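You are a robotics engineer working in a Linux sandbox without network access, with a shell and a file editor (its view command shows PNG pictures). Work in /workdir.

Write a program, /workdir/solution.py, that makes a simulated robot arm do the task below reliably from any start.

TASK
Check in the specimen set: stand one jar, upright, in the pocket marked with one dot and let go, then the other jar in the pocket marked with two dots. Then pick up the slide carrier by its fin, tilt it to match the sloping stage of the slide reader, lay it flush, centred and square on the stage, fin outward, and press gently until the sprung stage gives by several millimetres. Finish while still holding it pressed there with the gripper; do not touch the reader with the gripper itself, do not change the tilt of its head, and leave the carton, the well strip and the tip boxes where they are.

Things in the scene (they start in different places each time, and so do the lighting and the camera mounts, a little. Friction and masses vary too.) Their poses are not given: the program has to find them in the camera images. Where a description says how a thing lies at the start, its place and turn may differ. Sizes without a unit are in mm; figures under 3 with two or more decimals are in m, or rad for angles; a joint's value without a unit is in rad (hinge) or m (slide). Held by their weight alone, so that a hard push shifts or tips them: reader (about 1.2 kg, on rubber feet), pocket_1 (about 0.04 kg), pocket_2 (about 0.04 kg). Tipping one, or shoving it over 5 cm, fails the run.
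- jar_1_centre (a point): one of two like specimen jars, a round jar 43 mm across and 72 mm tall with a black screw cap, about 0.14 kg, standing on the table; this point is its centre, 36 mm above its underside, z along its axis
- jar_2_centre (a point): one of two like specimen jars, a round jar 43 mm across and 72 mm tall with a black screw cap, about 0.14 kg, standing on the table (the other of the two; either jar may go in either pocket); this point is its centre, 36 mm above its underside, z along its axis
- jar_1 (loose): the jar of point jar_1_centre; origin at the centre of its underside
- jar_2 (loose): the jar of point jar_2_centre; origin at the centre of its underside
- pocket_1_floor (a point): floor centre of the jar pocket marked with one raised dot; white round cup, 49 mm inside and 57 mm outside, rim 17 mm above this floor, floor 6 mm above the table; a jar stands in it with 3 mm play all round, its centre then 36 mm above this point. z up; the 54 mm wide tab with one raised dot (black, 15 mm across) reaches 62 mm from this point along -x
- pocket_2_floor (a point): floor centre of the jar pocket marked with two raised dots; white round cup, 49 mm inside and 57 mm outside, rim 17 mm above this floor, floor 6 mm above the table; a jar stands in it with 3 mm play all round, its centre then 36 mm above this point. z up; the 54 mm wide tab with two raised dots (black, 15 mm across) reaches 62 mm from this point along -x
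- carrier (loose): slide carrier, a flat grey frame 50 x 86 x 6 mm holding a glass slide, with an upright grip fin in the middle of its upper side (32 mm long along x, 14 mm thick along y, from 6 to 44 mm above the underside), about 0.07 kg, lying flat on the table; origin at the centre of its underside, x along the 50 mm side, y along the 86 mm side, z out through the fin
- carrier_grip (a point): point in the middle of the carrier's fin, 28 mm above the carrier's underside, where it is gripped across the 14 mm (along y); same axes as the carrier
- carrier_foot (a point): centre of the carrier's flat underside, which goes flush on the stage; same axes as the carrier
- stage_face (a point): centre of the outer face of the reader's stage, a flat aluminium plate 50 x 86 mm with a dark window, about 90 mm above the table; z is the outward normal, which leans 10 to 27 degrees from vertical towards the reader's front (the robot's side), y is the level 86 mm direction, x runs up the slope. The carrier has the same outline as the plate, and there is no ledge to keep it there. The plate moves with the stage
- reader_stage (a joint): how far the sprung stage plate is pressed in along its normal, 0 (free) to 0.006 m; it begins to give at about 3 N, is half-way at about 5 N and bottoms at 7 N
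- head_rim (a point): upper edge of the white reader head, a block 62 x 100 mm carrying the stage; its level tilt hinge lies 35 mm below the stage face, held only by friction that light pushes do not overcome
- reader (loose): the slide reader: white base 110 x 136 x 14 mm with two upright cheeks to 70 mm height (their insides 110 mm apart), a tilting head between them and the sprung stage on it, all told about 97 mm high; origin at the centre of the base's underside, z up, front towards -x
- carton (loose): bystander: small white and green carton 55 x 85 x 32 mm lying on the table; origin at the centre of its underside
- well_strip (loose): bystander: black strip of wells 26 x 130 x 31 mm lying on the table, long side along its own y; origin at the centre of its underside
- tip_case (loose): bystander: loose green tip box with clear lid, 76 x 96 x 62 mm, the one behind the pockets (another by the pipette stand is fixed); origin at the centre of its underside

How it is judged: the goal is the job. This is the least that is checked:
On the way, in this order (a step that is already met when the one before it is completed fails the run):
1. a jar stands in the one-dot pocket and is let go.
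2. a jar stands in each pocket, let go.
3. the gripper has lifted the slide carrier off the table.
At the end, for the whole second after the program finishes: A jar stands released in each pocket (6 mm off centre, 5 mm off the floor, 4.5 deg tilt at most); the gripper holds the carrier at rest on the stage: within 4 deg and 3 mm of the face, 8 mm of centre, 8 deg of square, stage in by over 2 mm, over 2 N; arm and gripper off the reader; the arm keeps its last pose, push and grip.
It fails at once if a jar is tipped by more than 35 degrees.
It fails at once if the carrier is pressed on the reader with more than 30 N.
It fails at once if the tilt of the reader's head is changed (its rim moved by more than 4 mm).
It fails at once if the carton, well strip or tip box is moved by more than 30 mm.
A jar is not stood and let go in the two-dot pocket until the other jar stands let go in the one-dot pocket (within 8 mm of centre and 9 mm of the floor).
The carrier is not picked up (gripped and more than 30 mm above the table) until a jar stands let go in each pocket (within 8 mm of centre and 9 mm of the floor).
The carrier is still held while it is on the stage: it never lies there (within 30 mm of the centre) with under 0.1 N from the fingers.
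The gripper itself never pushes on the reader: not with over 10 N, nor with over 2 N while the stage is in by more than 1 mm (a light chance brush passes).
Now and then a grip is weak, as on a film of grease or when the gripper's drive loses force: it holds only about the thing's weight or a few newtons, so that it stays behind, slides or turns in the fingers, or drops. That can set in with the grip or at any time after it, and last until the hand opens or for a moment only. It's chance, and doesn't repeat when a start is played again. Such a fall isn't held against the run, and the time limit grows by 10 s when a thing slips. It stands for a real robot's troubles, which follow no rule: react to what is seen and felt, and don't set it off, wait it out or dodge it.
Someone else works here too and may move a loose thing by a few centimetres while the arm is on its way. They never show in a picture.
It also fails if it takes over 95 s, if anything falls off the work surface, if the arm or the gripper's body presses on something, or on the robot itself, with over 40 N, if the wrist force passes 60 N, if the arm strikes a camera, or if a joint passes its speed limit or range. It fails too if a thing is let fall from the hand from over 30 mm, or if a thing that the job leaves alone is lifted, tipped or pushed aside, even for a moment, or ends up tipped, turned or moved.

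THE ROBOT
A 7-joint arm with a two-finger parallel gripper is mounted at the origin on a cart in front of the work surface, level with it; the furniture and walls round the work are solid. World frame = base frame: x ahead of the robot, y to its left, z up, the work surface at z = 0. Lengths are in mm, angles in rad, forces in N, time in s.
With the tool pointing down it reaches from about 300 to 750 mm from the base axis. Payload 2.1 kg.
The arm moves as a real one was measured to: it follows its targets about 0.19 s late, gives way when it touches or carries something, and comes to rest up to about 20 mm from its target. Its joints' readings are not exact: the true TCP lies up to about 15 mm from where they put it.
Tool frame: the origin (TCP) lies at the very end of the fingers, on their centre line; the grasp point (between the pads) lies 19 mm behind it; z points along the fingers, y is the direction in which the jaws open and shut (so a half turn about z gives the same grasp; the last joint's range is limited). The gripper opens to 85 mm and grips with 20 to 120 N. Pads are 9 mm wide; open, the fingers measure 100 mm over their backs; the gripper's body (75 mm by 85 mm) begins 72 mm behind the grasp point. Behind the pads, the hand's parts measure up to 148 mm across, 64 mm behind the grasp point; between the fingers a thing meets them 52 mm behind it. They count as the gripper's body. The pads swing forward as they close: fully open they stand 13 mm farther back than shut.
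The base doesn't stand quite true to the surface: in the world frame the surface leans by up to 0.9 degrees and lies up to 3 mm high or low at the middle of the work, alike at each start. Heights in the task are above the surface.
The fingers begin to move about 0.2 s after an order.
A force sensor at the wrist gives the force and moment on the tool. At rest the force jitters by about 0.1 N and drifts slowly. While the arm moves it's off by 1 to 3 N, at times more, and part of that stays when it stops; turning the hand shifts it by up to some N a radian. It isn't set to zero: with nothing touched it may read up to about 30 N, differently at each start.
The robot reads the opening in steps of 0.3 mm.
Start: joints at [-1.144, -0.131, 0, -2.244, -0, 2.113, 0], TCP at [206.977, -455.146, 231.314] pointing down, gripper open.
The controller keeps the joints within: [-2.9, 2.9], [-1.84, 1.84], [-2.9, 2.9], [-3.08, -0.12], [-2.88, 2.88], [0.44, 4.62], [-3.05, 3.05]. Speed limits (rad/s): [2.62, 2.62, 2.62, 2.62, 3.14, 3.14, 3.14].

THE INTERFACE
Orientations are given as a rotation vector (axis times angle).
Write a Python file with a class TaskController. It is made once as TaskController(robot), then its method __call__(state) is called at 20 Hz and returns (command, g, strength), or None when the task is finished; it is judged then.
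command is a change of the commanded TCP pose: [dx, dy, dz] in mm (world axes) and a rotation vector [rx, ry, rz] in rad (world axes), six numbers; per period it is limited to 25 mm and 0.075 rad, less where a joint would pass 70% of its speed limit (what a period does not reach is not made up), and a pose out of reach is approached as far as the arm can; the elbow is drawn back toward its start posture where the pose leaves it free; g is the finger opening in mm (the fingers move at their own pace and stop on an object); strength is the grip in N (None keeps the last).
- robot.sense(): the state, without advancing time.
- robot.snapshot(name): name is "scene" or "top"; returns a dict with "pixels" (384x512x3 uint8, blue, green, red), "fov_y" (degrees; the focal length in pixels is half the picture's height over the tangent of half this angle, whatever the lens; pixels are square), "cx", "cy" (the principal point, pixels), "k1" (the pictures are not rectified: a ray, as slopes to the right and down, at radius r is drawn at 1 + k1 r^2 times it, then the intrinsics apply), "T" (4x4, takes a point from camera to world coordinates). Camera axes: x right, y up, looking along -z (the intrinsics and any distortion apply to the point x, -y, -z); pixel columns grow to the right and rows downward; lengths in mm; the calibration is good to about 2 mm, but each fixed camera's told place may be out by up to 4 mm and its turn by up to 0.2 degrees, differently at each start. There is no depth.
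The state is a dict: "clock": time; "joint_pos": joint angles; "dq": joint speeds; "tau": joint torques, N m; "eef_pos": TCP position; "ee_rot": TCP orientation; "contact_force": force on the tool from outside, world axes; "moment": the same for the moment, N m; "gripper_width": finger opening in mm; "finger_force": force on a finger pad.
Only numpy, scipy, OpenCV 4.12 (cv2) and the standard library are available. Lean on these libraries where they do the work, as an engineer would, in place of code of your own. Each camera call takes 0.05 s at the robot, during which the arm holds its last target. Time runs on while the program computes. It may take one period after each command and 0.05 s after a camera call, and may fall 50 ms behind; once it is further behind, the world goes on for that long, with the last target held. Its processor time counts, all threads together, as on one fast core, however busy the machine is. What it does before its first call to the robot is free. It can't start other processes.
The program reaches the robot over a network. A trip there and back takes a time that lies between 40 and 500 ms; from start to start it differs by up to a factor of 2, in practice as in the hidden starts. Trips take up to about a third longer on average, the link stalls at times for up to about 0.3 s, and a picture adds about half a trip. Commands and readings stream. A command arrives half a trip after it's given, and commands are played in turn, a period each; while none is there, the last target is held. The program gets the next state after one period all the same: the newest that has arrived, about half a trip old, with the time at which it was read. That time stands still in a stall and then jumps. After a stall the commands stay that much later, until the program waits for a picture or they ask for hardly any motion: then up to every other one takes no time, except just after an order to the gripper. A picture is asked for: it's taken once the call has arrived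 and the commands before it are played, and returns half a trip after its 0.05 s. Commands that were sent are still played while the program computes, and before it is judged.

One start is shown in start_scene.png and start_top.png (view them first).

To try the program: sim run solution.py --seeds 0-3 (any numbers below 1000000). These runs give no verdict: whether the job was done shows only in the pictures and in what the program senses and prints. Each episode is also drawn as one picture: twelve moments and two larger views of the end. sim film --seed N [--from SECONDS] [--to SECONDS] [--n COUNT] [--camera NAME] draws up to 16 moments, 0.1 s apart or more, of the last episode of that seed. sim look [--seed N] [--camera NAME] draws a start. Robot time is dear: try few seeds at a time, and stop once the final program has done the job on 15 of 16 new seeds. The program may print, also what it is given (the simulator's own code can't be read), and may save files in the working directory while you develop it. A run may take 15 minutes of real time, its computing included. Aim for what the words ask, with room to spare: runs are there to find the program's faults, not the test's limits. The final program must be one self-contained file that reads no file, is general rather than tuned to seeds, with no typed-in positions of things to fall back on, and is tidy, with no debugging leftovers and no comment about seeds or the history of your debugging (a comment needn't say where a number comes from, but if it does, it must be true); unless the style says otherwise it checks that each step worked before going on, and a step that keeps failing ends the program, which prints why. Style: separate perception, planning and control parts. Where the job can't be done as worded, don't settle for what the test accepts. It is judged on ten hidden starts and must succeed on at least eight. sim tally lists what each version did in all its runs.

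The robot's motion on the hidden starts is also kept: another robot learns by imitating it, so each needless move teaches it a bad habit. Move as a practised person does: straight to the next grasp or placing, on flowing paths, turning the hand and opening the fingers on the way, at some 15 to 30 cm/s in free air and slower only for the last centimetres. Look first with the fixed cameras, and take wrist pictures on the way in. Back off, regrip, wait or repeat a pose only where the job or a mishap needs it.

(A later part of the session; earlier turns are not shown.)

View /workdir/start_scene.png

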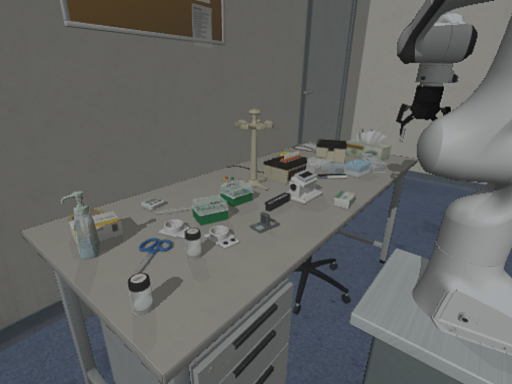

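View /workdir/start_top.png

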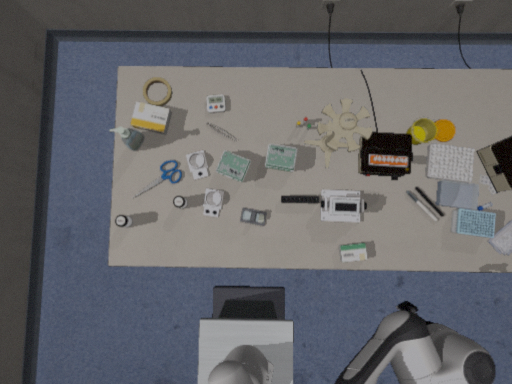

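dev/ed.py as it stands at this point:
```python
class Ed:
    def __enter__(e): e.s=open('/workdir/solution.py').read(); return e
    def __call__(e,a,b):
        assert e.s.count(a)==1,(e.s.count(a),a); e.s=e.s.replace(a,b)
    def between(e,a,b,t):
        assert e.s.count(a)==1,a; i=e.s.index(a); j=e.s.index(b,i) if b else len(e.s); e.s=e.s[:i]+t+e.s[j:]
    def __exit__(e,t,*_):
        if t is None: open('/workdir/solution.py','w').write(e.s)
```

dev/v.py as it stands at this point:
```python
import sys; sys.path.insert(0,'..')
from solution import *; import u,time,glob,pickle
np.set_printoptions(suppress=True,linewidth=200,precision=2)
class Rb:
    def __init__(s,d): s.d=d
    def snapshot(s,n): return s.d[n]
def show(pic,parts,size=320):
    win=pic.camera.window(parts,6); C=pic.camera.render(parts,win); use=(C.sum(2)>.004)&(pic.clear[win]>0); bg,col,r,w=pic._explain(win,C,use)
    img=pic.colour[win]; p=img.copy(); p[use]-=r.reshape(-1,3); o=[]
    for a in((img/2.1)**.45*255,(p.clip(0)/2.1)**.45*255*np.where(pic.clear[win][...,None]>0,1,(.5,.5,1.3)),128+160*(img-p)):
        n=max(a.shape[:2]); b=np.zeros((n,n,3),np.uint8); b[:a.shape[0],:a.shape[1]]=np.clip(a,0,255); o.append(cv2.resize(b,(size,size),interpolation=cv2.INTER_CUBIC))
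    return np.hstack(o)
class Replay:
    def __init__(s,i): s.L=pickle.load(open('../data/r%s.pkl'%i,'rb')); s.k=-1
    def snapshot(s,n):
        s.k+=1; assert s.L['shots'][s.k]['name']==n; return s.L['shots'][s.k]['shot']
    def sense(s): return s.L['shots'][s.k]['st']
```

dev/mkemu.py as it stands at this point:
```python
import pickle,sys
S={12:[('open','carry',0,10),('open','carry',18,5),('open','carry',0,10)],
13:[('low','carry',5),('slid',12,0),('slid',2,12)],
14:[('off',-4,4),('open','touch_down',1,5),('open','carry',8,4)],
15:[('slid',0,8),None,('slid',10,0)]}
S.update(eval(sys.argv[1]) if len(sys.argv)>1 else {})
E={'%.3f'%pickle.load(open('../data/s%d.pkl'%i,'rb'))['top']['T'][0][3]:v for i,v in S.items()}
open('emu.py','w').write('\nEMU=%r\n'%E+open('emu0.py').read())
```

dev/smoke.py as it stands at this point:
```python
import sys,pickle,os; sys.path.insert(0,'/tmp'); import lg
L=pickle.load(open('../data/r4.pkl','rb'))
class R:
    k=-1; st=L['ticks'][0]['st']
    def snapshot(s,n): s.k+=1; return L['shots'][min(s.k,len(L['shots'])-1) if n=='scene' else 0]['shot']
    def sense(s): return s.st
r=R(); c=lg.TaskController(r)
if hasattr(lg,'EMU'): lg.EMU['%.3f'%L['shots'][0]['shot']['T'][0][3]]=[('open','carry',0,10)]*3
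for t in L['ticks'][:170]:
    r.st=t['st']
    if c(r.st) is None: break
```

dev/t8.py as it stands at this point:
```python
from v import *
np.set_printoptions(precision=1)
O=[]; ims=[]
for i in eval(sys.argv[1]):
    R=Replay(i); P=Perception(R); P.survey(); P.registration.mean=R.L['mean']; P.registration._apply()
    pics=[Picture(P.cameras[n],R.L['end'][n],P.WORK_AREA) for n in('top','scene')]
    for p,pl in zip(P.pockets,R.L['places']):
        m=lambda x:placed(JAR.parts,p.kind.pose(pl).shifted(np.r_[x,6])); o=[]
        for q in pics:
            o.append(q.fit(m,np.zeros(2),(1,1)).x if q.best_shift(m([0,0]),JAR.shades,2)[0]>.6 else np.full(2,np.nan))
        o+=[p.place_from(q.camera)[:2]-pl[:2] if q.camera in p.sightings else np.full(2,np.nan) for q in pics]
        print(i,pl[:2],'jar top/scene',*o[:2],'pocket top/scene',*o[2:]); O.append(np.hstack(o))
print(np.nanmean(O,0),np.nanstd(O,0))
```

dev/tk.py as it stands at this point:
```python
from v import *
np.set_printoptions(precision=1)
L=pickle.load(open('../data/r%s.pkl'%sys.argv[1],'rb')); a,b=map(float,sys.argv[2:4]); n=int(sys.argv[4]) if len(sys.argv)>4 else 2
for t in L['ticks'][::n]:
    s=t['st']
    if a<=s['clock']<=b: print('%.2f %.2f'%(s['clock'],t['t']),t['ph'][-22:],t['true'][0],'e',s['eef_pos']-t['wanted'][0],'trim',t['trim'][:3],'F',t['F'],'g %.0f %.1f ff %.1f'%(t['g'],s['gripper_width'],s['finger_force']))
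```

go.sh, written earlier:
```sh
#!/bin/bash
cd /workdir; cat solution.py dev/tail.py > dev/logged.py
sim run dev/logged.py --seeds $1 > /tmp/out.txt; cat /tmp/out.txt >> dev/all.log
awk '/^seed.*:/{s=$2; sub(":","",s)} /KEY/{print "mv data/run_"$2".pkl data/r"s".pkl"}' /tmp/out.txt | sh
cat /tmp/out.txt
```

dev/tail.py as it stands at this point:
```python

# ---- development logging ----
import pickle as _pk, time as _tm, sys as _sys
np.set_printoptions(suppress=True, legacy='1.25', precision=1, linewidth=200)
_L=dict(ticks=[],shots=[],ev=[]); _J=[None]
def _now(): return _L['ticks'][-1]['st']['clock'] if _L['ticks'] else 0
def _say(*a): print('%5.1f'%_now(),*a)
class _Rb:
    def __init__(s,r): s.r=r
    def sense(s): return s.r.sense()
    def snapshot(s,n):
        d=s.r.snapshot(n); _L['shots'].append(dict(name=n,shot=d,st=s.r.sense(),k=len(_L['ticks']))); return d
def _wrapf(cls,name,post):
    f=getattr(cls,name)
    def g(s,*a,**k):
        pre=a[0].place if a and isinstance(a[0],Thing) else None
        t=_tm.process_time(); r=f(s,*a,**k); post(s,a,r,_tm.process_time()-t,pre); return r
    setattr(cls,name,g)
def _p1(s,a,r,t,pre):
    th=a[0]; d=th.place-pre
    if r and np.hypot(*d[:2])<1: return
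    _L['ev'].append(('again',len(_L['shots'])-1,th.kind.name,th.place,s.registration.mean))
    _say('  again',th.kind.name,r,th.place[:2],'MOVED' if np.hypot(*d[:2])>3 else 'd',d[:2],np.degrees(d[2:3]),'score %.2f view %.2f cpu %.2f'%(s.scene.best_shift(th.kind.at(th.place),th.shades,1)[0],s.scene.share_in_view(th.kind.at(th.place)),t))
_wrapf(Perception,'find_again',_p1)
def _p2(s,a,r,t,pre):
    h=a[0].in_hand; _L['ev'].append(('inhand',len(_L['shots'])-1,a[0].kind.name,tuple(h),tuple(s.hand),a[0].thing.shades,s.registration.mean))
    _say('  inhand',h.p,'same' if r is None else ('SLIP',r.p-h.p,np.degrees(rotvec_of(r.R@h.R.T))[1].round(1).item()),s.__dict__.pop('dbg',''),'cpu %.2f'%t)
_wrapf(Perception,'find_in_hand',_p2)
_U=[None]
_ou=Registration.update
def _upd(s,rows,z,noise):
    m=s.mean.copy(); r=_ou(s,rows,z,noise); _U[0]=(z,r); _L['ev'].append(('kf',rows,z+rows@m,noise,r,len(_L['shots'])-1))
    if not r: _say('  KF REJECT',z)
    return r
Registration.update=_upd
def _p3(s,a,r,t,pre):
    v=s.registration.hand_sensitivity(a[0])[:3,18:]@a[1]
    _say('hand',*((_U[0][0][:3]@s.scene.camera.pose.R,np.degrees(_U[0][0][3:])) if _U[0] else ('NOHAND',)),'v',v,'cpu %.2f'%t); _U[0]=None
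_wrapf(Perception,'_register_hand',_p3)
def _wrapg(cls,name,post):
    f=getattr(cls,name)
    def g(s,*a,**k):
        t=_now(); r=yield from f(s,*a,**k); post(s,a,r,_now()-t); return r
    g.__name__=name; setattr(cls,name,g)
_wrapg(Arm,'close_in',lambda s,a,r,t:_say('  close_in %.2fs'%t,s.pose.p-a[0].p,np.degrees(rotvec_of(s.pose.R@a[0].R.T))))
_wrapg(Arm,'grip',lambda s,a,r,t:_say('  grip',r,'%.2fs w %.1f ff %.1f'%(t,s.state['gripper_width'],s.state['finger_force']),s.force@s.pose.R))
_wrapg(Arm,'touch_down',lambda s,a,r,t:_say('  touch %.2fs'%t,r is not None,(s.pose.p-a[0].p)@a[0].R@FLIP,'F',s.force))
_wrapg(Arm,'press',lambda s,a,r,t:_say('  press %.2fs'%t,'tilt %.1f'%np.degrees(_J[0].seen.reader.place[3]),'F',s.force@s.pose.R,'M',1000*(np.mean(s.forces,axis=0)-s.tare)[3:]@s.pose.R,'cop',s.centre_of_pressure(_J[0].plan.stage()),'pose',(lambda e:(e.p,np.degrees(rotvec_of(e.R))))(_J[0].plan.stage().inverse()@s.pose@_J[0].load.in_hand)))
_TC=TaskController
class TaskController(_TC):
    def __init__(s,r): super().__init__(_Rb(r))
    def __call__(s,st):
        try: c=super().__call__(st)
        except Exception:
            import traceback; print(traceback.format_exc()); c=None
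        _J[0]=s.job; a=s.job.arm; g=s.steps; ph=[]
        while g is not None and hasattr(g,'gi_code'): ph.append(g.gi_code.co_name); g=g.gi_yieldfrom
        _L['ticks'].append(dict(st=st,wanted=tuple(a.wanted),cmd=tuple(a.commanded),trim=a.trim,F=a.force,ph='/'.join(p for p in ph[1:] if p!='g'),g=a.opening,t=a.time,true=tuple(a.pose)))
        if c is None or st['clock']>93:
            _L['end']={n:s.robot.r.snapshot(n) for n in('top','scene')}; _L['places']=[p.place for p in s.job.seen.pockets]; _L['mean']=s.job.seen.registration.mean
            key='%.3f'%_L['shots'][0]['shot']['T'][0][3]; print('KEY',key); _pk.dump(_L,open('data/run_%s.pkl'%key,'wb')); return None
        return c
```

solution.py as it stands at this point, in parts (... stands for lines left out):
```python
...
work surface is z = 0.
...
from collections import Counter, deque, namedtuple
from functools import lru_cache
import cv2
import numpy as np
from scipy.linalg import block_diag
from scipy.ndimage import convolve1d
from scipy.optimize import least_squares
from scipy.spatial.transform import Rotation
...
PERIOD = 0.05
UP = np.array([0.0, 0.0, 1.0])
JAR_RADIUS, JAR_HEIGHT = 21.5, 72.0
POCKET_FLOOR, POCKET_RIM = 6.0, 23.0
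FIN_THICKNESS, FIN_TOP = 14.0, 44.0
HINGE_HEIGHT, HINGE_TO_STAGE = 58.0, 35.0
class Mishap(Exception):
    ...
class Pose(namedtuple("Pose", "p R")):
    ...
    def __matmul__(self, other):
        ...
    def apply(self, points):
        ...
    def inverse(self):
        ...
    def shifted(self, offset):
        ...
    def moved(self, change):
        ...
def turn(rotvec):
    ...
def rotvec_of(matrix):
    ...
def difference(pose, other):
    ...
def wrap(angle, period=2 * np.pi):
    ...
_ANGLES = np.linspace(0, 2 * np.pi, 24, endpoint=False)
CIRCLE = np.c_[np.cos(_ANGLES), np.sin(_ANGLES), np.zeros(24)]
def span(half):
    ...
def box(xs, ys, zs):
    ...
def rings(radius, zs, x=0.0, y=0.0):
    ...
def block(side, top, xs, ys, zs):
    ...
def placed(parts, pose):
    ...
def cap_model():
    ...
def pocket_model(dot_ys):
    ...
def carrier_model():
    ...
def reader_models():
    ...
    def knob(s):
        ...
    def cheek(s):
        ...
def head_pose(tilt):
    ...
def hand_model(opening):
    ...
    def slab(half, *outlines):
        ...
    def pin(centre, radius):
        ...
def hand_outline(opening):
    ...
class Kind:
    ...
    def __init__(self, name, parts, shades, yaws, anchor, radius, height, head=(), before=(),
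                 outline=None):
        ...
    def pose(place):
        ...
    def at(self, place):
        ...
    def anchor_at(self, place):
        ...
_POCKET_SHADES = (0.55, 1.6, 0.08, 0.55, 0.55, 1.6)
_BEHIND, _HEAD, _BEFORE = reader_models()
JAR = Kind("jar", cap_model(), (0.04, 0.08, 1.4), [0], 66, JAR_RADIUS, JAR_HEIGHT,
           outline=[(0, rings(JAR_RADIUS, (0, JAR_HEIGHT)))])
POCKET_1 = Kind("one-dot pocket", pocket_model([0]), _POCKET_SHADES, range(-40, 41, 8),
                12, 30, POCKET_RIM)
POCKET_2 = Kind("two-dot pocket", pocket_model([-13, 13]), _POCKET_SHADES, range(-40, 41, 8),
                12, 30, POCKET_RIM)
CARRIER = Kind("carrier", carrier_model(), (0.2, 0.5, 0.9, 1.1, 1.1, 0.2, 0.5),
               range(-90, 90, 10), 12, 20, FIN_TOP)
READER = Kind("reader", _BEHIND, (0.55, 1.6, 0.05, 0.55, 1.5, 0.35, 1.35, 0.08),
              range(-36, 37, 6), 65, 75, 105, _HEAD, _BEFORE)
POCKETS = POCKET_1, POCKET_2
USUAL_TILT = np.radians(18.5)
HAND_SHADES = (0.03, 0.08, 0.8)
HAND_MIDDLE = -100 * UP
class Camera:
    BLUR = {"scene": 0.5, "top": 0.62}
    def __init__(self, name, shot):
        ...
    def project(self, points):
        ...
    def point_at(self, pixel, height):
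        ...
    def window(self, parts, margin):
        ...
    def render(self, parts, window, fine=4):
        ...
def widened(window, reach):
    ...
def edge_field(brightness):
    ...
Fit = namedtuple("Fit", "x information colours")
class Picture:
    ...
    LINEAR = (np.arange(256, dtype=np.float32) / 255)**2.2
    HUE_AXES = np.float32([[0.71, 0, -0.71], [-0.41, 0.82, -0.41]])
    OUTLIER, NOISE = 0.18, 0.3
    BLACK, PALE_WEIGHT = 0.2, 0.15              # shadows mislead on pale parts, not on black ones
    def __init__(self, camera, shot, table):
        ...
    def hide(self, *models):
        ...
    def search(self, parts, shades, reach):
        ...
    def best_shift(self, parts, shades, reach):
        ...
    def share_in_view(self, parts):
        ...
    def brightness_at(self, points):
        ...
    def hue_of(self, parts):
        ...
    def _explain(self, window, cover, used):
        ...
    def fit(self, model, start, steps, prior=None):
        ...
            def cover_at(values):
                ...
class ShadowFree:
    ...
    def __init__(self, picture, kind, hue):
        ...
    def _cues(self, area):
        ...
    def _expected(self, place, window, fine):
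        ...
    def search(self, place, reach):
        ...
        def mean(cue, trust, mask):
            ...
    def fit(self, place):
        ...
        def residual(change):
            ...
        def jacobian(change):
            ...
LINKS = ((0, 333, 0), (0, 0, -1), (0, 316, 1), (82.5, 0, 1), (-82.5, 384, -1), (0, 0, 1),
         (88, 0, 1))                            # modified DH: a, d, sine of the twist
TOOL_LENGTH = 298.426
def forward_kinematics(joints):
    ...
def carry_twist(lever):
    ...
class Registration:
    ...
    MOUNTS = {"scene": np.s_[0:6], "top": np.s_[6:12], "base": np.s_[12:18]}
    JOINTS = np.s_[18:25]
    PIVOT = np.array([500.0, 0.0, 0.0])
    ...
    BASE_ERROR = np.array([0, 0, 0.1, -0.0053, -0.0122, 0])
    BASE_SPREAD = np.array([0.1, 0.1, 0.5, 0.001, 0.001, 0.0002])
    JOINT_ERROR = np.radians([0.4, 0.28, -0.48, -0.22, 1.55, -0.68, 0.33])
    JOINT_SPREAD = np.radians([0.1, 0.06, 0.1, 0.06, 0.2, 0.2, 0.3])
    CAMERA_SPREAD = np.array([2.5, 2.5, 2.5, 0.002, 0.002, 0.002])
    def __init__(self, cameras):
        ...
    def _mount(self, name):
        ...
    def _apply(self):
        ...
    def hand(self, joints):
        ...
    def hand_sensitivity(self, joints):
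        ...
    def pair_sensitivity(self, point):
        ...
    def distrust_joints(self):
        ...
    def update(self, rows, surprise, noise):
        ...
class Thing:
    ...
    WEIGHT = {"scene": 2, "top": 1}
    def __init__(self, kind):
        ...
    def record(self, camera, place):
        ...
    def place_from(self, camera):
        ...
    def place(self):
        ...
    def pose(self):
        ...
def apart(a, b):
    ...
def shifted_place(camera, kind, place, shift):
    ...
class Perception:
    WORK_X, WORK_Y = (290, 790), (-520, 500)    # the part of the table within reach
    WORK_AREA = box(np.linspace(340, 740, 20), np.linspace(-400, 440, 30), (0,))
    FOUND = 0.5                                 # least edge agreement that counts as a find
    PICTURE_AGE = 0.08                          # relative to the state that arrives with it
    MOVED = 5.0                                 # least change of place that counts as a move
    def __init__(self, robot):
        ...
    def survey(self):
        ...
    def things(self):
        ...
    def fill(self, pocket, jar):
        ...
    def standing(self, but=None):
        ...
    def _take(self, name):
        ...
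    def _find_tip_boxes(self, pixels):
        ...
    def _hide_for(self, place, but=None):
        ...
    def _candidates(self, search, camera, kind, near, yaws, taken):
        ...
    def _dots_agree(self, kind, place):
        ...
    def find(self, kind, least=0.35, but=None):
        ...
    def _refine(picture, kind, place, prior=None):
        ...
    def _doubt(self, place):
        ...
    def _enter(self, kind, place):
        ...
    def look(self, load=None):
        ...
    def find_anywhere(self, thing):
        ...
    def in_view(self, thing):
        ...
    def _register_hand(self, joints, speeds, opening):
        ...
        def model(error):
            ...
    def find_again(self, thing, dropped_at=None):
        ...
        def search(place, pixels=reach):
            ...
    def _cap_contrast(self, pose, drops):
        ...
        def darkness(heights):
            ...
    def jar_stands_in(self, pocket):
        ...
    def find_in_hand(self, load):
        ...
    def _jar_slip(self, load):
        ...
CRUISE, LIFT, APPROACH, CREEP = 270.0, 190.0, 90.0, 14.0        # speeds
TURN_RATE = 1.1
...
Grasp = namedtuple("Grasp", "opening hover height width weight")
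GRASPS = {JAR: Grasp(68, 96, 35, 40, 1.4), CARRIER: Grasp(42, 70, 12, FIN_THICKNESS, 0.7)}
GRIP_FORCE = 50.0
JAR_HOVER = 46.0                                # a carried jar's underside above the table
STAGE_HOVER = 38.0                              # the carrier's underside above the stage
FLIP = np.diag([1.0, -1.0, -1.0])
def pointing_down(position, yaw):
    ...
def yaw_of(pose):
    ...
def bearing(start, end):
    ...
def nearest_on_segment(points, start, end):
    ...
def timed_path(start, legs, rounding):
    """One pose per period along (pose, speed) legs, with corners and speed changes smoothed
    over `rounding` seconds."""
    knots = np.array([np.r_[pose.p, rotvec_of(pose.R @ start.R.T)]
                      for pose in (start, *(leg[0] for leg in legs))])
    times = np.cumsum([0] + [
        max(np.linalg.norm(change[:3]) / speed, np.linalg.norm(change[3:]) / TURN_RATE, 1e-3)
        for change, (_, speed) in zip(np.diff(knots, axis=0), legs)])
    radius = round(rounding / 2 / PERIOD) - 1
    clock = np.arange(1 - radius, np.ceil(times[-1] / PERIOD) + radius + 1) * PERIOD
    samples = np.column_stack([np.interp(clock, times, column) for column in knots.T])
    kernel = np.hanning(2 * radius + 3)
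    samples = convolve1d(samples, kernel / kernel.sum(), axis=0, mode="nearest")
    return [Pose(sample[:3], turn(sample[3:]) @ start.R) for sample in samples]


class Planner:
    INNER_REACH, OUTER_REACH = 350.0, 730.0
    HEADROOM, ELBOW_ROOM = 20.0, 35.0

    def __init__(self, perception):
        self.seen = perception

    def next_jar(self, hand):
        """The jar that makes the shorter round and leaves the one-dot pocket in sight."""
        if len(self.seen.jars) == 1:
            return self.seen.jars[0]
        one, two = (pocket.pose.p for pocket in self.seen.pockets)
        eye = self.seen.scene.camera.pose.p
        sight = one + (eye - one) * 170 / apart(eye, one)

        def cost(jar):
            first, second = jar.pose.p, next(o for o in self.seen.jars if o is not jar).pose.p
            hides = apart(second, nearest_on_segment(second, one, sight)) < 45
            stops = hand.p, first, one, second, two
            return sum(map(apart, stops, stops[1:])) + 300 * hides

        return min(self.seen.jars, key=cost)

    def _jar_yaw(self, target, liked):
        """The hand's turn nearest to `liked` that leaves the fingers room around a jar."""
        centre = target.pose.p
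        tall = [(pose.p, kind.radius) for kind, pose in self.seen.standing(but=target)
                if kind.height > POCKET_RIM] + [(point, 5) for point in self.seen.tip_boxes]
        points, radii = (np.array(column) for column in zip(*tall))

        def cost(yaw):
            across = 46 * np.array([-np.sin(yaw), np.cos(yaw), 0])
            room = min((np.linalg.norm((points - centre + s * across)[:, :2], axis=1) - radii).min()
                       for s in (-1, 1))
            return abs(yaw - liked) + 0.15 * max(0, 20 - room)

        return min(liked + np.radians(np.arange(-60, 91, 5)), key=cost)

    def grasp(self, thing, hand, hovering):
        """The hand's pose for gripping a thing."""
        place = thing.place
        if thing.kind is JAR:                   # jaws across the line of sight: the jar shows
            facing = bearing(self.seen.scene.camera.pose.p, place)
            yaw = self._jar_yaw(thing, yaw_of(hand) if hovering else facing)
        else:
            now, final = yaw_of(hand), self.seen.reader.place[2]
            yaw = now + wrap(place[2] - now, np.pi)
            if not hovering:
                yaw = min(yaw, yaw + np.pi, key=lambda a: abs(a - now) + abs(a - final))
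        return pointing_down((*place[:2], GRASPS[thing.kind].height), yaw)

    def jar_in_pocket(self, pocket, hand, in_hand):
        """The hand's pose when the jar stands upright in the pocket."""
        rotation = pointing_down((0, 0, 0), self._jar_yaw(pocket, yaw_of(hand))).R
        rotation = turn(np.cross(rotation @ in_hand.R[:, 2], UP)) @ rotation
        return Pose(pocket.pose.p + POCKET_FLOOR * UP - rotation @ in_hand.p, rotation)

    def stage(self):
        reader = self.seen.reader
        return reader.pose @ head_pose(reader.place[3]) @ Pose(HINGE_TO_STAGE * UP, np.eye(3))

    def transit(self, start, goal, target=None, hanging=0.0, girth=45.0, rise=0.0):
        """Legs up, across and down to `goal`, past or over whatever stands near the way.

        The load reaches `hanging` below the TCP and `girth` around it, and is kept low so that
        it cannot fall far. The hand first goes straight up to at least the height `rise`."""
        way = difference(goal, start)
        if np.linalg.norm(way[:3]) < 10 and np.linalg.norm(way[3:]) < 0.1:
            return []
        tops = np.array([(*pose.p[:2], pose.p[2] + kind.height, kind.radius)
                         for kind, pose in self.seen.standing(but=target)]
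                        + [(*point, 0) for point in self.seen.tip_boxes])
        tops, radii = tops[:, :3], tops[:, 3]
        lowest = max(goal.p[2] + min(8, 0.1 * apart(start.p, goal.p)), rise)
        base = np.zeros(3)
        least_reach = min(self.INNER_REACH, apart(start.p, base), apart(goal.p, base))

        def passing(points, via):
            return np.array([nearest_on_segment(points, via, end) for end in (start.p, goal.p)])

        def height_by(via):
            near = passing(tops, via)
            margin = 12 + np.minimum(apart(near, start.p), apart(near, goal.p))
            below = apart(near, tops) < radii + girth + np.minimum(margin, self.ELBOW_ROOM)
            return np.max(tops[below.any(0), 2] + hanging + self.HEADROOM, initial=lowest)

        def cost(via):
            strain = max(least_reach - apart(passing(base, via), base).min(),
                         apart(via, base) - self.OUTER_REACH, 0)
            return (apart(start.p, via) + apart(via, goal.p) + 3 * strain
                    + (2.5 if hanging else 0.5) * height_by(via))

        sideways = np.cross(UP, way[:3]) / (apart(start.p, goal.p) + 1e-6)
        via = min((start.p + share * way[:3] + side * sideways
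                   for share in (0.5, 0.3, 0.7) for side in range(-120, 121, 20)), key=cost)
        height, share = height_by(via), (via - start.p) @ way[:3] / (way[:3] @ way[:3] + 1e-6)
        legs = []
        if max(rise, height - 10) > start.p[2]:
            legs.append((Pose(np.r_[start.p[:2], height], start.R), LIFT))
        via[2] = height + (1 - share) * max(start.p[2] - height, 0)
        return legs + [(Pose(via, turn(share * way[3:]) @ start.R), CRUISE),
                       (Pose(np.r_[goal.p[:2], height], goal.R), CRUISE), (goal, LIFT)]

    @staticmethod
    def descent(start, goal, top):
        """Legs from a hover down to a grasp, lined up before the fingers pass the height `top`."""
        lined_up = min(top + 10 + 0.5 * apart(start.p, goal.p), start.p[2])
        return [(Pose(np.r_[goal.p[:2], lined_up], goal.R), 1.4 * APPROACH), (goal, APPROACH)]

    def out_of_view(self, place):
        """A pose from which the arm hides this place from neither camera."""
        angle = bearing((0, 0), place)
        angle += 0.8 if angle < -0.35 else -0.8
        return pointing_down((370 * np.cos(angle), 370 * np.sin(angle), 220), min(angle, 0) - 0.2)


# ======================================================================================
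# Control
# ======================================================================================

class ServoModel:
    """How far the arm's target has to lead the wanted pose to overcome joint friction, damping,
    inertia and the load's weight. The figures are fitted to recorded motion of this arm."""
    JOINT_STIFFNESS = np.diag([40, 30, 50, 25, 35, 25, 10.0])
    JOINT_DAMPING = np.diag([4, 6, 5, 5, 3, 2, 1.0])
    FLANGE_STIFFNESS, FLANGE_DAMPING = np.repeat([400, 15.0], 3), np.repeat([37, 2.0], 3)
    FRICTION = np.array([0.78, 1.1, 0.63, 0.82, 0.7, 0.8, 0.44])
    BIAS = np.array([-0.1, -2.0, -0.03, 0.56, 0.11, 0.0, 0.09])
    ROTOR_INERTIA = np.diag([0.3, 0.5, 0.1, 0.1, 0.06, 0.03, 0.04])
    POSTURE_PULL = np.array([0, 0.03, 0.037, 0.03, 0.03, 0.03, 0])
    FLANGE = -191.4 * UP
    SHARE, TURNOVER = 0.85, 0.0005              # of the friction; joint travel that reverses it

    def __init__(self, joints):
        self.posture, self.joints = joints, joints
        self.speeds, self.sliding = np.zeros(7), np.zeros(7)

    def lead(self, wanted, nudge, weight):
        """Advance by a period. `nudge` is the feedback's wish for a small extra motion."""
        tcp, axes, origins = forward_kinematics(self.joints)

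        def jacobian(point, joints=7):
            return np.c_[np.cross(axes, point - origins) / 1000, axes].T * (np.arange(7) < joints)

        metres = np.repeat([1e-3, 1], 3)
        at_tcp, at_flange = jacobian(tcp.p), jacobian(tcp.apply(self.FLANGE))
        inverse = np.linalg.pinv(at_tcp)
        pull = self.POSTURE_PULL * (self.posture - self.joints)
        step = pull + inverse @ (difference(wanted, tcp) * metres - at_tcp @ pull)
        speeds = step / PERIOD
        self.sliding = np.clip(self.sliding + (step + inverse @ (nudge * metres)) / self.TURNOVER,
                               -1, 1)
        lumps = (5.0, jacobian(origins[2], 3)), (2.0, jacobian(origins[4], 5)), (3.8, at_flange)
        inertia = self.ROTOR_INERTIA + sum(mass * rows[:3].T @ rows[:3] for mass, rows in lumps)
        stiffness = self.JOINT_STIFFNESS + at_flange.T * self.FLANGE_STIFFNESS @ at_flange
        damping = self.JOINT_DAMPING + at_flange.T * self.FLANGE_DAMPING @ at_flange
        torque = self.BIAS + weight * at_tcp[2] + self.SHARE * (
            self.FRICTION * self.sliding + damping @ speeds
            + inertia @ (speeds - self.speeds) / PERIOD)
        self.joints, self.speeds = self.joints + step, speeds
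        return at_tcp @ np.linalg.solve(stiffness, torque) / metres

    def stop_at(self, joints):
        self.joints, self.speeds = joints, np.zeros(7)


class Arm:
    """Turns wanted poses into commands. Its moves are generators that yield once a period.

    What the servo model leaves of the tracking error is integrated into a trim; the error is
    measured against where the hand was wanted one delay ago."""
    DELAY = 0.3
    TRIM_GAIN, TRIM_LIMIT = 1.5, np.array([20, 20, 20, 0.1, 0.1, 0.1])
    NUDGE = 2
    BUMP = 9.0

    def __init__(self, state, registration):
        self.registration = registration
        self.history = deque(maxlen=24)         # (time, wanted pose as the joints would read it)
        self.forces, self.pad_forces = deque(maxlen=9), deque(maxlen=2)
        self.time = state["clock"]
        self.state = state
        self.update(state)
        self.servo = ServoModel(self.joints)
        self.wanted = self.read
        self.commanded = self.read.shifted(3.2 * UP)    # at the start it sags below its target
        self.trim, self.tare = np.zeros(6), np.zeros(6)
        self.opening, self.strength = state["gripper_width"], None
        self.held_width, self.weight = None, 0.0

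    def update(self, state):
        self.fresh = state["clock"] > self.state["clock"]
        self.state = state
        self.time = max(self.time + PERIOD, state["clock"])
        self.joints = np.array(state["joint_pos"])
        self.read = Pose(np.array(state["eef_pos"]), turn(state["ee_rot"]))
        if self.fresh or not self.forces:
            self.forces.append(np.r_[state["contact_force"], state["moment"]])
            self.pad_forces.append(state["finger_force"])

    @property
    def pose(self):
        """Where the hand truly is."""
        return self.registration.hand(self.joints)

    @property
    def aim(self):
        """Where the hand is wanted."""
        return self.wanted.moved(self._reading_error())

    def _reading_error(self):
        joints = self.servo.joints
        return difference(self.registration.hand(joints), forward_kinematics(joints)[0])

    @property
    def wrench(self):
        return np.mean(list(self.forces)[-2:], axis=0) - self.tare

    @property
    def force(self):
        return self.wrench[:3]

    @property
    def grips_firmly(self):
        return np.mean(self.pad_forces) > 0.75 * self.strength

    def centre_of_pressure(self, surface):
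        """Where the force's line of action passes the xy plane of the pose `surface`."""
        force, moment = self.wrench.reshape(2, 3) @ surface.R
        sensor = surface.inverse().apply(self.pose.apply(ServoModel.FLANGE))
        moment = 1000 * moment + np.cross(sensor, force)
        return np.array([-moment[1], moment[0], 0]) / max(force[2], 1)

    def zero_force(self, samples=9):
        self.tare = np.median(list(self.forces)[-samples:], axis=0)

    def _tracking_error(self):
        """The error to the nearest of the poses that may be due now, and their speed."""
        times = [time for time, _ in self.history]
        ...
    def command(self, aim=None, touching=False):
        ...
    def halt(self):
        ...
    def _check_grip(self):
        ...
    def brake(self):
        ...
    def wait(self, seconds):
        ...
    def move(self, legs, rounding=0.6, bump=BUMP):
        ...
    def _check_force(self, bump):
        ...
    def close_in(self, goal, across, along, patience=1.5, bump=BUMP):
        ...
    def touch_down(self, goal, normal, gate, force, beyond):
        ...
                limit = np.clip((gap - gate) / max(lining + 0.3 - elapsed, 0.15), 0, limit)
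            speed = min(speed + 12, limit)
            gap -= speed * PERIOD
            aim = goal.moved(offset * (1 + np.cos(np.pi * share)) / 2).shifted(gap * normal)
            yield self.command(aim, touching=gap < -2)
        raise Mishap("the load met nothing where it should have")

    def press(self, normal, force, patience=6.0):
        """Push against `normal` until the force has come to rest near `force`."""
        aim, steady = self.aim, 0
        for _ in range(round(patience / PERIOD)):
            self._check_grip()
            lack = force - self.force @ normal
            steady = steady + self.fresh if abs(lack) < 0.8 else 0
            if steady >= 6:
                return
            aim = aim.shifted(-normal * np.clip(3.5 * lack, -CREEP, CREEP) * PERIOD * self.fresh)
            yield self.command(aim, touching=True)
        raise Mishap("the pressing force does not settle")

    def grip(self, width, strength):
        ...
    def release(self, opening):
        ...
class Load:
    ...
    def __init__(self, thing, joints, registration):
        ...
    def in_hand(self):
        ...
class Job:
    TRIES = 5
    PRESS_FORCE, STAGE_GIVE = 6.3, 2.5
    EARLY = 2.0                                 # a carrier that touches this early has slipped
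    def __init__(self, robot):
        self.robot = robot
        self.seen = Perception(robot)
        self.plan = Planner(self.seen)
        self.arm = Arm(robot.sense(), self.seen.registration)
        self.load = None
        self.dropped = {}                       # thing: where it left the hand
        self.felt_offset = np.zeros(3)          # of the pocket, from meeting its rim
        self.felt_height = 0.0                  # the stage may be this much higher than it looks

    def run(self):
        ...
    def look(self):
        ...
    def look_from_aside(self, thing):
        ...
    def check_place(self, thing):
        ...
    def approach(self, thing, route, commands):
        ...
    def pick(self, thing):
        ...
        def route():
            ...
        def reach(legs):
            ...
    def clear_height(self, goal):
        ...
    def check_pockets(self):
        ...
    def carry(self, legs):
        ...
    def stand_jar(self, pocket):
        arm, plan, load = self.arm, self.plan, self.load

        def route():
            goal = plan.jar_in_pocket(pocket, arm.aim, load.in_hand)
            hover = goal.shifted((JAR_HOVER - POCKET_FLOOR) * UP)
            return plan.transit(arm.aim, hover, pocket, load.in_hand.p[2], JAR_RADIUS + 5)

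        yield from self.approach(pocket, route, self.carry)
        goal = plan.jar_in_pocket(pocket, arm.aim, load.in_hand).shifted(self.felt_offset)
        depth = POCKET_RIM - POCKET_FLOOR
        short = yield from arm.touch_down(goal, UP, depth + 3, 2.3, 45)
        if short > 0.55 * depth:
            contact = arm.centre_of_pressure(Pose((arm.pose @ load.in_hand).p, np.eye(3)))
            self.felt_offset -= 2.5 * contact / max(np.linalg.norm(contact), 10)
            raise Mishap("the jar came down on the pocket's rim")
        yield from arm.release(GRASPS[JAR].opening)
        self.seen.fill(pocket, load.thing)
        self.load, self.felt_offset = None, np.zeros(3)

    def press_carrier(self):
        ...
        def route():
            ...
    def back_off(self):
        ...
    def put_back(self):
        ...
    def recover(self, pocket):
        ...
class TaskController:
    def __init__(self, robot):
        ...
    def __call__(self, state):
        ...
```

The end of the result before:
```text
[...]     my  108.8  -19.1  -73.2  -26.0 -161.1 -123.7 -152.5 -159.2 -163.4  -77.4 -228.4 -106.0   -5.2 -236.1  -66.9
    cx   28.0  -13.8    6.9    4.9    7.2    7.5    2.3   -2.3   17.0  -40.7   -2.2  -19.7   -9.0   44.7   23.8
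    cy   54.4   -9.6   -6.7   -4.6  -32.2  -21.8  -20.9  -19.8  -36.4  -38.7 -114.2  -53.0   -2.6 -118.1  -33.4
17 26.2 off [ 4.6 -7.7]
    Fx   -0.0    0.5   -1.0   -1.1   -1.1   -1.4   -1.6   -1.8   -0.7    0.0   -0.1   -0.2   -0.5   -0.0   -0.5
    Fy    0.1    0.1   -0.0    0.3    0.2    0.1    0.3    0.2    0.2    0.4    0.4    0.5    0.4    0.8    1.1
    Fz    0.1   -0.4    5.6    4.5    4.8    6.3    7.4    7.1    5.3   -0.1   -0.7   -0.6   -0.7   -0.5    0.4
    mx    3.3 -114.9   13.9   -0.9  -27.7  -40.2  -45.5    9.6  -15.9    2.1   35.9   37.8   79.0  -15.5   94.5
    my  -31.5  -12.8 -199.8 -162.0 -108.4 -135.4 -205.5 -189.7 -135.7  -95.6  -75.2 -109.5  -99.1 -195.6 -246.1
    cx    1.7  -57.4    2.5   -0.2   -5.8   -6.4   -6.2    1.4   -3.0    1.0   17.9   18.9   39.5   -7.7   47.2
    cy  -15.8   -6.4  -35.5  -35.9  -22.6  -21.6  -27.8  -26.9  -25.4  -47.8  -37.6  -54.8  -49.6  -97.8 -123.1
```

```bash
cd /workdir/dev; export OMP_NUM_THREADS=1 OPENBLAS_NUM_THREADS=1
python - <<'E'
from ed import Ed
with Ed() as r:
    r('''class Planner:
''','''class PocketSearch:
    """Where to aim next after meeting a pocket's rim, relative to where the pocket appears."""
    STEPS = np.arange(-10, 10.1, 0.5)
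    OFFSETS = box(STEPS, STEPS, (0,))
    PLAY, DOUBT = 3.0, 2.5

    def __init__(self):
        self.aim = np.zeros(3)
        self.belief = np.exp(-(apart(self.OFFSETS, self.aim) / self.DOUBT)**2 / 2)

    def missed(self, contact):
        """The pocket is not at the aim, and more likely on the side away from the contact."""
        distance = apart(self.OFFSETS, self.aim)
        side = (self.aim - self.OFFSETS) @ contact / (distance * np.linalg.norm(contact) + 10)
        self.belief *= np.where(distance > self.PLAY, np.exp(1.5 * side), 0.01)
        chances = cv2.blur(self.belief.reshape(len(self.STEPS), -1), (9, 9))
        self.aim = self.OFFSETS[chances.argmax()]


class Planner:
''')
    r.between('    @property\n    def wrench(self):','    def zero_force','''    @property
    def force(self):
        return (np.mean(list(self.forces)[-2:], axis=0) - self.tare)[:3]

    @property
    def grips_firmly(self):
        return np.mean(self.pad_forces) > 0.75 * self.strength

''')
    r('''    def press(self, normal''','''    def feel_contact(self, centre):
        """Just after touching down: where the load is borne, level with and relative to `centre`."""
        before = np.median(list(self.forces)[-6:-2], axis=0)
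        for _ in range(5):
            yield self.command(touching=True)
        force, moment = (np.mean(list(self.forces)[-4:], axis=0) - before).reshape(2, 3)
        moment = 1000 * moment + np.cross(self.pose.apply(ServoModel.FLANGE) - centre, force)
        return np.cross(UP, moment) / max(force[2], 1)

    def press(self, normal''')
    r("        self.felt_offset = np.zeros(3)          # of the pocket, from meeting its rim\n","        self.search = PocketSearch()\n")
    r(".shifted(self.felt_offset)",".shifted(self.search.aim)")
    r.between('        if short > 0.55 * depth:','            raise Mishap("the jar came down','''        if short > 1.3 * depth:
            raise Mishap("the jar hangs lower in the fingers than it did")
        if short > 0.55 * depth:
            self.search.missed((yield from arm.feel_contact((arm.pose @ load.in_hand).p)))
''')
    r("self.load, self.felt_offset = None, np.zeros(3)","self.load, self.search = None, PocketSearch()")
    r("TRIES = 5","TRIES = 7")
E
python - <<'E'
from v import *
rng=np.random.default_rng(0)
for rad in(3.3,4,5,6.5):
    n=[]
    for _ in range(300):
        a=rng.uniform(0,7); t=rad*np.array([np.cos(a),np.sin(a),0]); s=PocketSearch(); sg=rng.choice([-1,1])
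        for k in range(12):
            d=s.aim-t+rng.normal(0,.5,3)*(k>0)
            if np.hypot(*d[:2])<3: break
            b=np.arctan2(d[1],d[0])+sg*np.arccos(3/np.hypot(*d[:2])); s.missed(np.r_[21*np.array([np.cos(b),np.sin(b)])+rng.normal(0,9,2),0])
        n.append(k)
    print(rad,np.bincount(n))
E
python mkemu.py "{16:[None,None,('slid',8,0)],17:[None,('off',3,-2.5),('slid',2,10)],18:[None,None,('open','carry',16,5)]}"; cat ../solution.py tail.py emu.py > /tmp/lg.py
sed -i "s/'cop',s.centre_of_pressure(_J\[0\].plan.stage()),//" tail.py
python smoke.py | grep -A12 Traceback || ./go.sh 16-18 dev/emu.py | grep -v -E "close_in 0.[01]|drawn|KEY| hand \[|same"
```

```text
3.3 [  0 238  50   3   2   1   0   1   4   1]
4 [  0 157 133   5   1   0   0   2   1   1]
5 [  0  70 197  20   7   4   0   1   1]
6.5 [  0  23 168  60  22  17   0   2   2   2   0   4]
seed 16: ran (42.47 s, 0.96 s of it while the program computed)
  peaks (forces smoothed over 0.04 s; joint_speed as a share of its limit): {'wrist_N': 6.18, 'joint_speed': 0.36}; upsets: ['jar_1 was moved 20 mm at 3.9 s']
  printed:
      4.2   again jar True [436.4 336.7] MOVED [19.4 -3.8] [0.] score 0.89 view 1.00 cpu 0.01
      6.2   grip True 0.65s w 38.5 ff 51.2 [0.2 0.4 0.9]
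      9.8   touch 1.90s True [1.3 0.2 0.4] F [-0.2 -0.3  2.3]
     14.5   grip True 0.65s w 38.5 ff 52.9 [0.7 0.  1.4]
     17.5   touch 1.63s True [ 1.5  0.1 -0.2] F [-0.6 -0.2  3. ]
     20.2   again carrier True [518.1 -34.5] d [ 0.5 -1. ] [1.7] score 0.78 view 1.00 cpu 0.03
     22.1   grip True 0.66s w 11.9 ff 50.9 [-0.6 -1.1 -0.2]
     22.1 truth [0. 0. 8.]
     22.1 EMULATE ('slid', 8, 0)
     26.1   touch 1.53s True [-0.3 -0.5  5.4] F [-1.3  0.7  2.6]
     30.5   touch 1.40s True [ 0.1 -0.4 -0.6] F [-1.3 -0.1  4.3]
    Trying again: the carrier met the stage early, so it has slipped in the fingers.
     31.8   again carrier True [520.3 -34.6] d [2.1 0. ] [2.1] score 0.79 view 1.00 cpu 0.06
     34.2   grip True 0.65s w 12.3 ff 50.3 [-0.2 -0.3  0.4]
     39.0   touch 2.23s True [-0.4 -0.4 -1.5] F [-0.8  0.4  2.2]
     40.3   press 1.34s tilt 19.1 F [-0.7 -1.  -6.5] M [ 188.  -185.    -7.1] pose (array([ 1.7, -1.6, -7.4]), array([-0.2, -0.5, -0.1]))
seed 17: ran (48.28 s, 1.09 s of it while the program computed)
  peaks (forces smoothed over 0.04 s; joint_speed as a share of its limit): {'wrist_N': 7.59, 'joint_speed': 0.68}
  printed:
      6.8   grip True 0.86s w 38.9 ff 52.3 [-0.2  2.2 -5.3]
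     10.4   touch 2.09s True [0.8 1.  0.2] F [-0.3 -0.1  2.5]
     15.1   grip True 0.65s w 38.9 ff 51.4 [ 1.1  1.8 -3.1]
     18.7   touch 1.49s True [ 0.6 -0.6 17.2] F [-1.  -0.3  6.2]
    Trying again: the jar came down on the pocket's rim.
     21.4   touch 1.87s True [ 0.4 -0.1  1.1] F [-0.1 -0.3  2.8]
     26.4   grip True 0.65s w 12.3 ff 50.7 [-0.1  2.  -6.7]
     26.4 truth [-5.   0.   1.6]
     26.4 EMULATE ('slid', 2, 10)
     30.6   touch 1.44s True [ 0.3 -0.3  4.7] F [-1.5  1.1  2.5]
     35.4   touch 1.44s True [ 0.1  0.1 -0.5] F [-0.6  0.3  2.8]
    Trying again: the carrier met the stage early, so it has slipped in the fingers.
     40.0   grip True 0.69s w 12.3 ff 51.2 [-0.4 -0.2  0.5]
     44.9   touch 2.00s True [ 0.2 -0.7 -0.4] F [-1.   0.6  2.2]
     46.2   press 1.30s tilt 13.0 F [-0.9 -0.7 -6.1] M [  59.9 -205.5   16.4] pose (array([ 2.1, -1.5, -5.8]), array([-0.1, -0.6, -0.2]))
seed 18: ran (39.72 s, 1.19 s of it while the program computed)
  peaks (forces smoothed over 0.04 s; joint_speed as a share of its limit): {'wrist_N': 6.68, 'joint_speed': 0.72}; upsets: ['jar_1 was moved 35 mm at 4.3 s']
  printed:
      4.4   again jar True [454.5 391.9] MOVED [30.3 16.6] [0.] score 0.91 view 1.00 cpu 0.01
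      6.5   grip True 0.61s w 39.2 ff 50.4 [ 0.3 -0.2  0.6]
     10.8   touch 1.88s True [1.4 0.8 1. ] F [-0.4  0.6  2.3]
     15.8   grip True 0.60s w 38.9 ff 53.1 [0.6 0.6 0.2]
     18.4   touch 1.13s True [-1.1  1.4 15. ] F [-0.5 -1.   2.9]
    Trying again: the jar came down on the pocket's rim.
     21.1   touch 1.85s True [ 0.8 -0.1 -0.5] F [-0.6 -0.   2.4]
     23.5   again carrier True [531.5  80.4] d [-0.9  1. ] [2.6] score 0.62 view 1.00 cpu 0.03
     25.4   grip True 0.60s w 12.3 ff 51.1 [-0.6 -0.7 -0.1]
     26.2 EMULATE ('open', 'carry', 16, 5)
    Trying again: the load slipped from the fingers.
     27.6   again carrier True [549.9  24.4] MOVED [ 18.5 -55.9] [-44.] score 0.85 view 1.00 cpu 0.06
     29.7   again carrier True [551.6  22. ] d [ 1.7 -2.5] [-1.7] score 0.72 view 1.00 cpu 0.04
     31.6   grip True 0.65s w 12.3 ff 51.5 [ 1.  -0.3 -1.1]
     36.6   touch 2.40s True [ 0.3 -0.3 -2.8] F [-1.   0.6  2.3]
     37.8   press 1.21s tilt 25.3 F [-1.  -0.5 -5.9] M [  40.3 -395.    19.2] pose (array([ 0.8, -0.3, -7.5]), array([-0. , -0.2,  0.2]))
3 run
```

```bash
cd /workdir/dev; export OMP_NUM_THREADS=1 OPENBLAS_NUM_THREADS=1
cat > t10.py <<'E'
from v import *
np.set_printoptions(precision=1)
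E=[]
for i in eval(sys.argv[1]):
    L=pickle.load(open('../data/r%d.pkl'%i,'rb')); T=L['ticks']
    dq=np.abs([t['st']['dq'] for t in T])/np.array([2.62]*4+[3.14]*3); k,j=np.unravel_index(dq.argmax(),dq.shape); o=[]
    for a,b in zip(T,T[1:]):
        if 'jar/touch_down' in a['ph'] and a['true'][0][2]>60.5>=b['true'][0][2]: o.append((b['st']['eef_pos']-b['wanted'][0])[:2])
    E+=o; print(i,'dq %.2f j%d t %.1f %s'%(dq.max(),j+1,T[k]['t'],T[k]['ph']),*o)
print(np.mean(E,0),np.std(E,0))
E
python t10.py "range(4,19)"; python t8.py 16,17,18; python tk.py 18 16.9 18.5 1
```

```text
4 dq 0.51 j7 t 23.0 press_carrier/approach/carry [ 0.4 -0.3] [-0.1 -0.9]
5 dq 0.45 j7 t 22.9 pick/approach/reach [-0.2 -0.1] [-0.2 -0.4] [ 0.4 -0. ]
6 dq 0.51 j7 t 28.7 press_carrier/approach/carry [-0.2  0.3] [0.2 0.7]
7 dq 0.59 j7 t 24.0 press_carrier/approach/carry [0.4 0.1] [-0.1  0.3]
8 dq 0.41 j7 t 26.3 press_carrier/approach/carry [-0.6 -0.4] [ 0.1 -0.3]
9 dq 0.30 j7 t 21.4 pick/approach/reach [-0.1 -0. ] [ 0.1 -0.1]
10 dq 0.27 j2 t 4.3 pick/approach/reach [-0.1 -0.4] [-0.1  0.1]
11 dq 0.35 j4 t 7.7 stand_jar/approach/carry [ 1.  -0.6] [-0.2  0.3]
12 dq 0.32 j4 t 22.4 recover/look_from_aside/move [0.2 0.4]
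13 dq 0.55 j7 t 36.7 press_carrier/approach/carry [-0.6 -0.6] [ 0.8 -0.3]
14 dq 0.29 j3 t 43.3 press_carrier/approach/carry [0.1 0.5] [-0.6 -1. ]
15 dq 0.71 j7 t 27.9 press_carrier/approach/carry [ 1.1 -0.8] [-0.6 -0.4] [ 0.1 -0.9]
16 dq 0.35 j7 t 24.3 press_carrier/approach/carry [-0.3 -0.8] [ 1.  -0.8]
17 dq 0.68 j7 t 28.8 press_carrier/approach/carry [ 0.2 -0.2] [-0.1 -1.1] [-0.4 -0.2]
18 dq 0.72 j7 t 33.9 press_carrier/approach/carry [0.4 0.2] [-0.1  1.5] [-0.2 -1. ]
[ 0.  -0.2] [0.4 0.5]
16 [648.6  86.1] jar top/scene [1.6 0.2] [ 2.9 -1.6] pocket top/scene [0.2 0.4] [-0.1 -0.2]
16 [516. 255.] jar top/scene [ 0.6 -1.5] [ 0.7 -1.4] pocket top/scene [ 0.5 -0.3] [-0.3  0.2]
17 [587.6  66.7] jar top/scene [1.1 0.9] [ 3.5 -0.7] pocket top/scene [ 0.1 -0. ] [-0.1  0. ]
17 [702.2 158.8] jar top/scene [3.4 2.4] [5.5 0.2] pocket top/scene [ 0.1 -0.2] [-0.1  0.1]
18 [599.1 -35.3] jar top/scene [2.1 0.4] [ 3.1 -1.1] pocket top/scene [-0.1  0.3] [ 0.  -0.1]
18 [546.2 291.1] jar top/scene [ 4.5 -0. ] [ 5.1 -0.3] pocket top/scene [ 0.4 -0.3] [-0.2  0.2]
[ 2.2  0.4  3.5 -0.8  0.2 -0.  -0.1  0. ] [1.4 1.2 1.6 0.6 0.2 0.3 0.1 0.1]
16.90 16.90 and_jar/approach/carry [510.3 332.   90.1] e [-33.   37.3   5.7] trim [-0.7  1.2 -0.4] F [-0.5 -0.5 -1.6] g 0 38.9 ff 53.1
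16.95 16.95 and_jar/approach/carry [519.2 322.   89.6] e [-26.3  29.7   6.3] trim [-0.7  1.2 -0.4] F [-0.6  0.  -1.5] g 0 38.9 ff 53.1
17.00 17.00 and_jar/approach/carry [527.4 312.8  88.9] e [-19.3  21.7   6.5] trim [-0.7  1.2 -0.4] F [-0.4  0.1 -0.9] g 0 38.9 ff 53.1
17.05 17.05 and_jar/approach/carry [534.4 304.9  88. ] e [-12.7  14.1   6.2] trim [-0.7  1.2 -0.4] F [ 0.3 -0.6 -0.7] g 0 38.9 ff 53.1
17.10 17.10 and_jar/approach/carry [540.  298.5  86.8] e [-7.2  7.7  5.2] trim [-0.7  1.2 -0.4] F [ 1.1 -1.3 -0.7] g 0 38.9 ff 53.1
17.15 17.15 and_jar/approach/carry [543.7 293.9  85.4] e [-3.5  3.   3.8] trim [-0.7  1.2 -0.4] F [ 1.3 -0.9 -1.1] g 0 38.9 ff 53.1
17.19 17.20 /check_place/look/wait [545.4 291.4  84.3] e [-1.8  0.5  2.6] trim [-0.7  1.2 -0.4] F [ 1.1 -0.6 -1.5] g 0 38.9 ff 53.1
17.25 17.25 /check_place/look/wait [546.3 289.8  82.9] e [-0.9 -1.1  1.2] trim [-0.7  1.3 -0.4] F [ 0.9 -0.8 -1.5] g 0 38.9 ff 53.1
17.30 17.53 stand_jar/touch_down [546.3 289.8  82. ] e [-1.  -1.3  1. ] trim [-0.6  1.3 -0.4] F [-0.2 -0.1 -0.3] g 0 38.9 ff 53.1
17.63 17.63 stand_jar/touch_down [546.3 289.8  82. ] e [-0.9 -1.1  2.2] trim [-0.6  1.4 -0.4] F [0. 0. 0.] g 0 38.9 ff 53.1
17.68 17.68 stand_jar/touch_down [546.3 289.8  82. ] e [-0.9 -1.2  4. ] trim [-0.5  1.5 -0.5] F [ 0.  -0.1 -0. ] g 0 38.9 ff 53.1
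17.73 17.73 stand_jar/touch_down [546.3 289.8  82. ] e [-0.9 -1.2  6.2] trim [-0.4  1.6 -0.5] F [ 0.  -0.1  0. ] g 0 38.9 ff 53.1
17.78 17.78 stand_jar/touch_down [546.3 289.9  82. ] e [-0.9 -1.3  8.5] trim [-0.4  1.7 -0.5] F [-0.  -0.   0.1] g 0 38.9 ff 53.1
17.83 17.83 stand_jar/touch_down [546.3 289.8  81.7] e [-0.8 -1.3 10.4] trim [-0.3  1.8 -0.5] F [-0.   0.1  0.2] g 0 38.9 ff 53.1
17.88 17.88 stand_jar/touch_down [546.4 289.9  80.9] e [-0.8 -1.3 11.9] trim [-0.2  1.8 -0.5] F [0.1 0.  0.4] g 0 38.9 ff 53.1
17.93 17.93 stand_jar/touch_down [546.6 289.9  79.5] e [-0.5 -1.3 12.7] trim [-0.2  1.9 -0.5] F [ 0.2 -0.2  0.3] g 0 38.9 ff 53.1
17.98 17.98 stand_jar/touch_down [546.8 290.   77.5] e [-0.4 -1.2 13. ] trim [-0.1  2.  -0.5] F [ 0.2 -0.4  0.1] g 0 38.9 ff 53.1
18.03 18.03 stand_jar/touch_down [546.9 290.2  75.1] e [-0.2 -1.  12.8] trim [-0.1  2.  -0.5] F [ 0.5 -0.5 -0. ] g 0 38.9 ff 53.1
18.08 18.08 stand_jar/touch_down [547.1 290.5  72.7] e [-0.  -0.8 12.7] trim [-0.1  2.  -0.5] F [ 0.6 -0.4  0.1] g 0 38.9 ff 53.1
18.13 18.13 stand_jar/touch_down [547.1 290.9  70.3] e [ 0.  -0.3 12.5] trim [-0.1  2.  -0.5] F [ 0.4 -0.2  0.6] g 0 38.9 ff 53.1
18.18 18.18 stand_jar/touch_down [547.2 291.3  68. ] e [ 0.   0.1 12.4] trim [-0.1  2.  -0.5] F [ 0.2 -0.1  0.6] g 0 38.9 ff 53.1
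18.23 18.23 stand_jar/touch_down [547.1 291.7  65.7] e [ 0.   0.5 12.4] trim [-0.1  2.  -0.5] F [-0.1 -0.3  0.4] g 0 38.9 ff 53.1
18.28 18.28 stand_jar/touch_down [547.1 292.2  63.4] e [-0.1  1.  12.3] trim [-0.1  1.9 -0.5] F [-0.2 -0.6  0.3] g 0 38.9 ff 53.1
18.32 18.33 stand_jar/touch_down [547.  292.4  61.5] e [-0.1  1.2 12.7] trim [-0.1  1.8 -0.5] F [-0.1 -0.5  0.1] g 0 38.9 ff 53.1
18.38 18.38 stand_jar/touch_down [547.  292.7  58.9] e [-0.1  1.5 12.2] trim [-0.   1.6 -0.5] F [ 0.1 -0.4 -0.1] g 0 38.9 ff 53.1
18.43 18.43 stand_jar/feel_contact [547.1 292.8  56.7] e [-0.1  1.6 10. ] trim [-0.   1.6 -0.5] F [-0.5 -1.   2.9] g 0 38.9 ff 54.1
18.48 18.48 stand_jar/feel_contact [547.6 293.   56.3] e [0.4 1.8 9.6] trim [-0.   1.6 -0.5] F [-0.7 -1.4  6.3] g 0 38.9 ff 53.8
```

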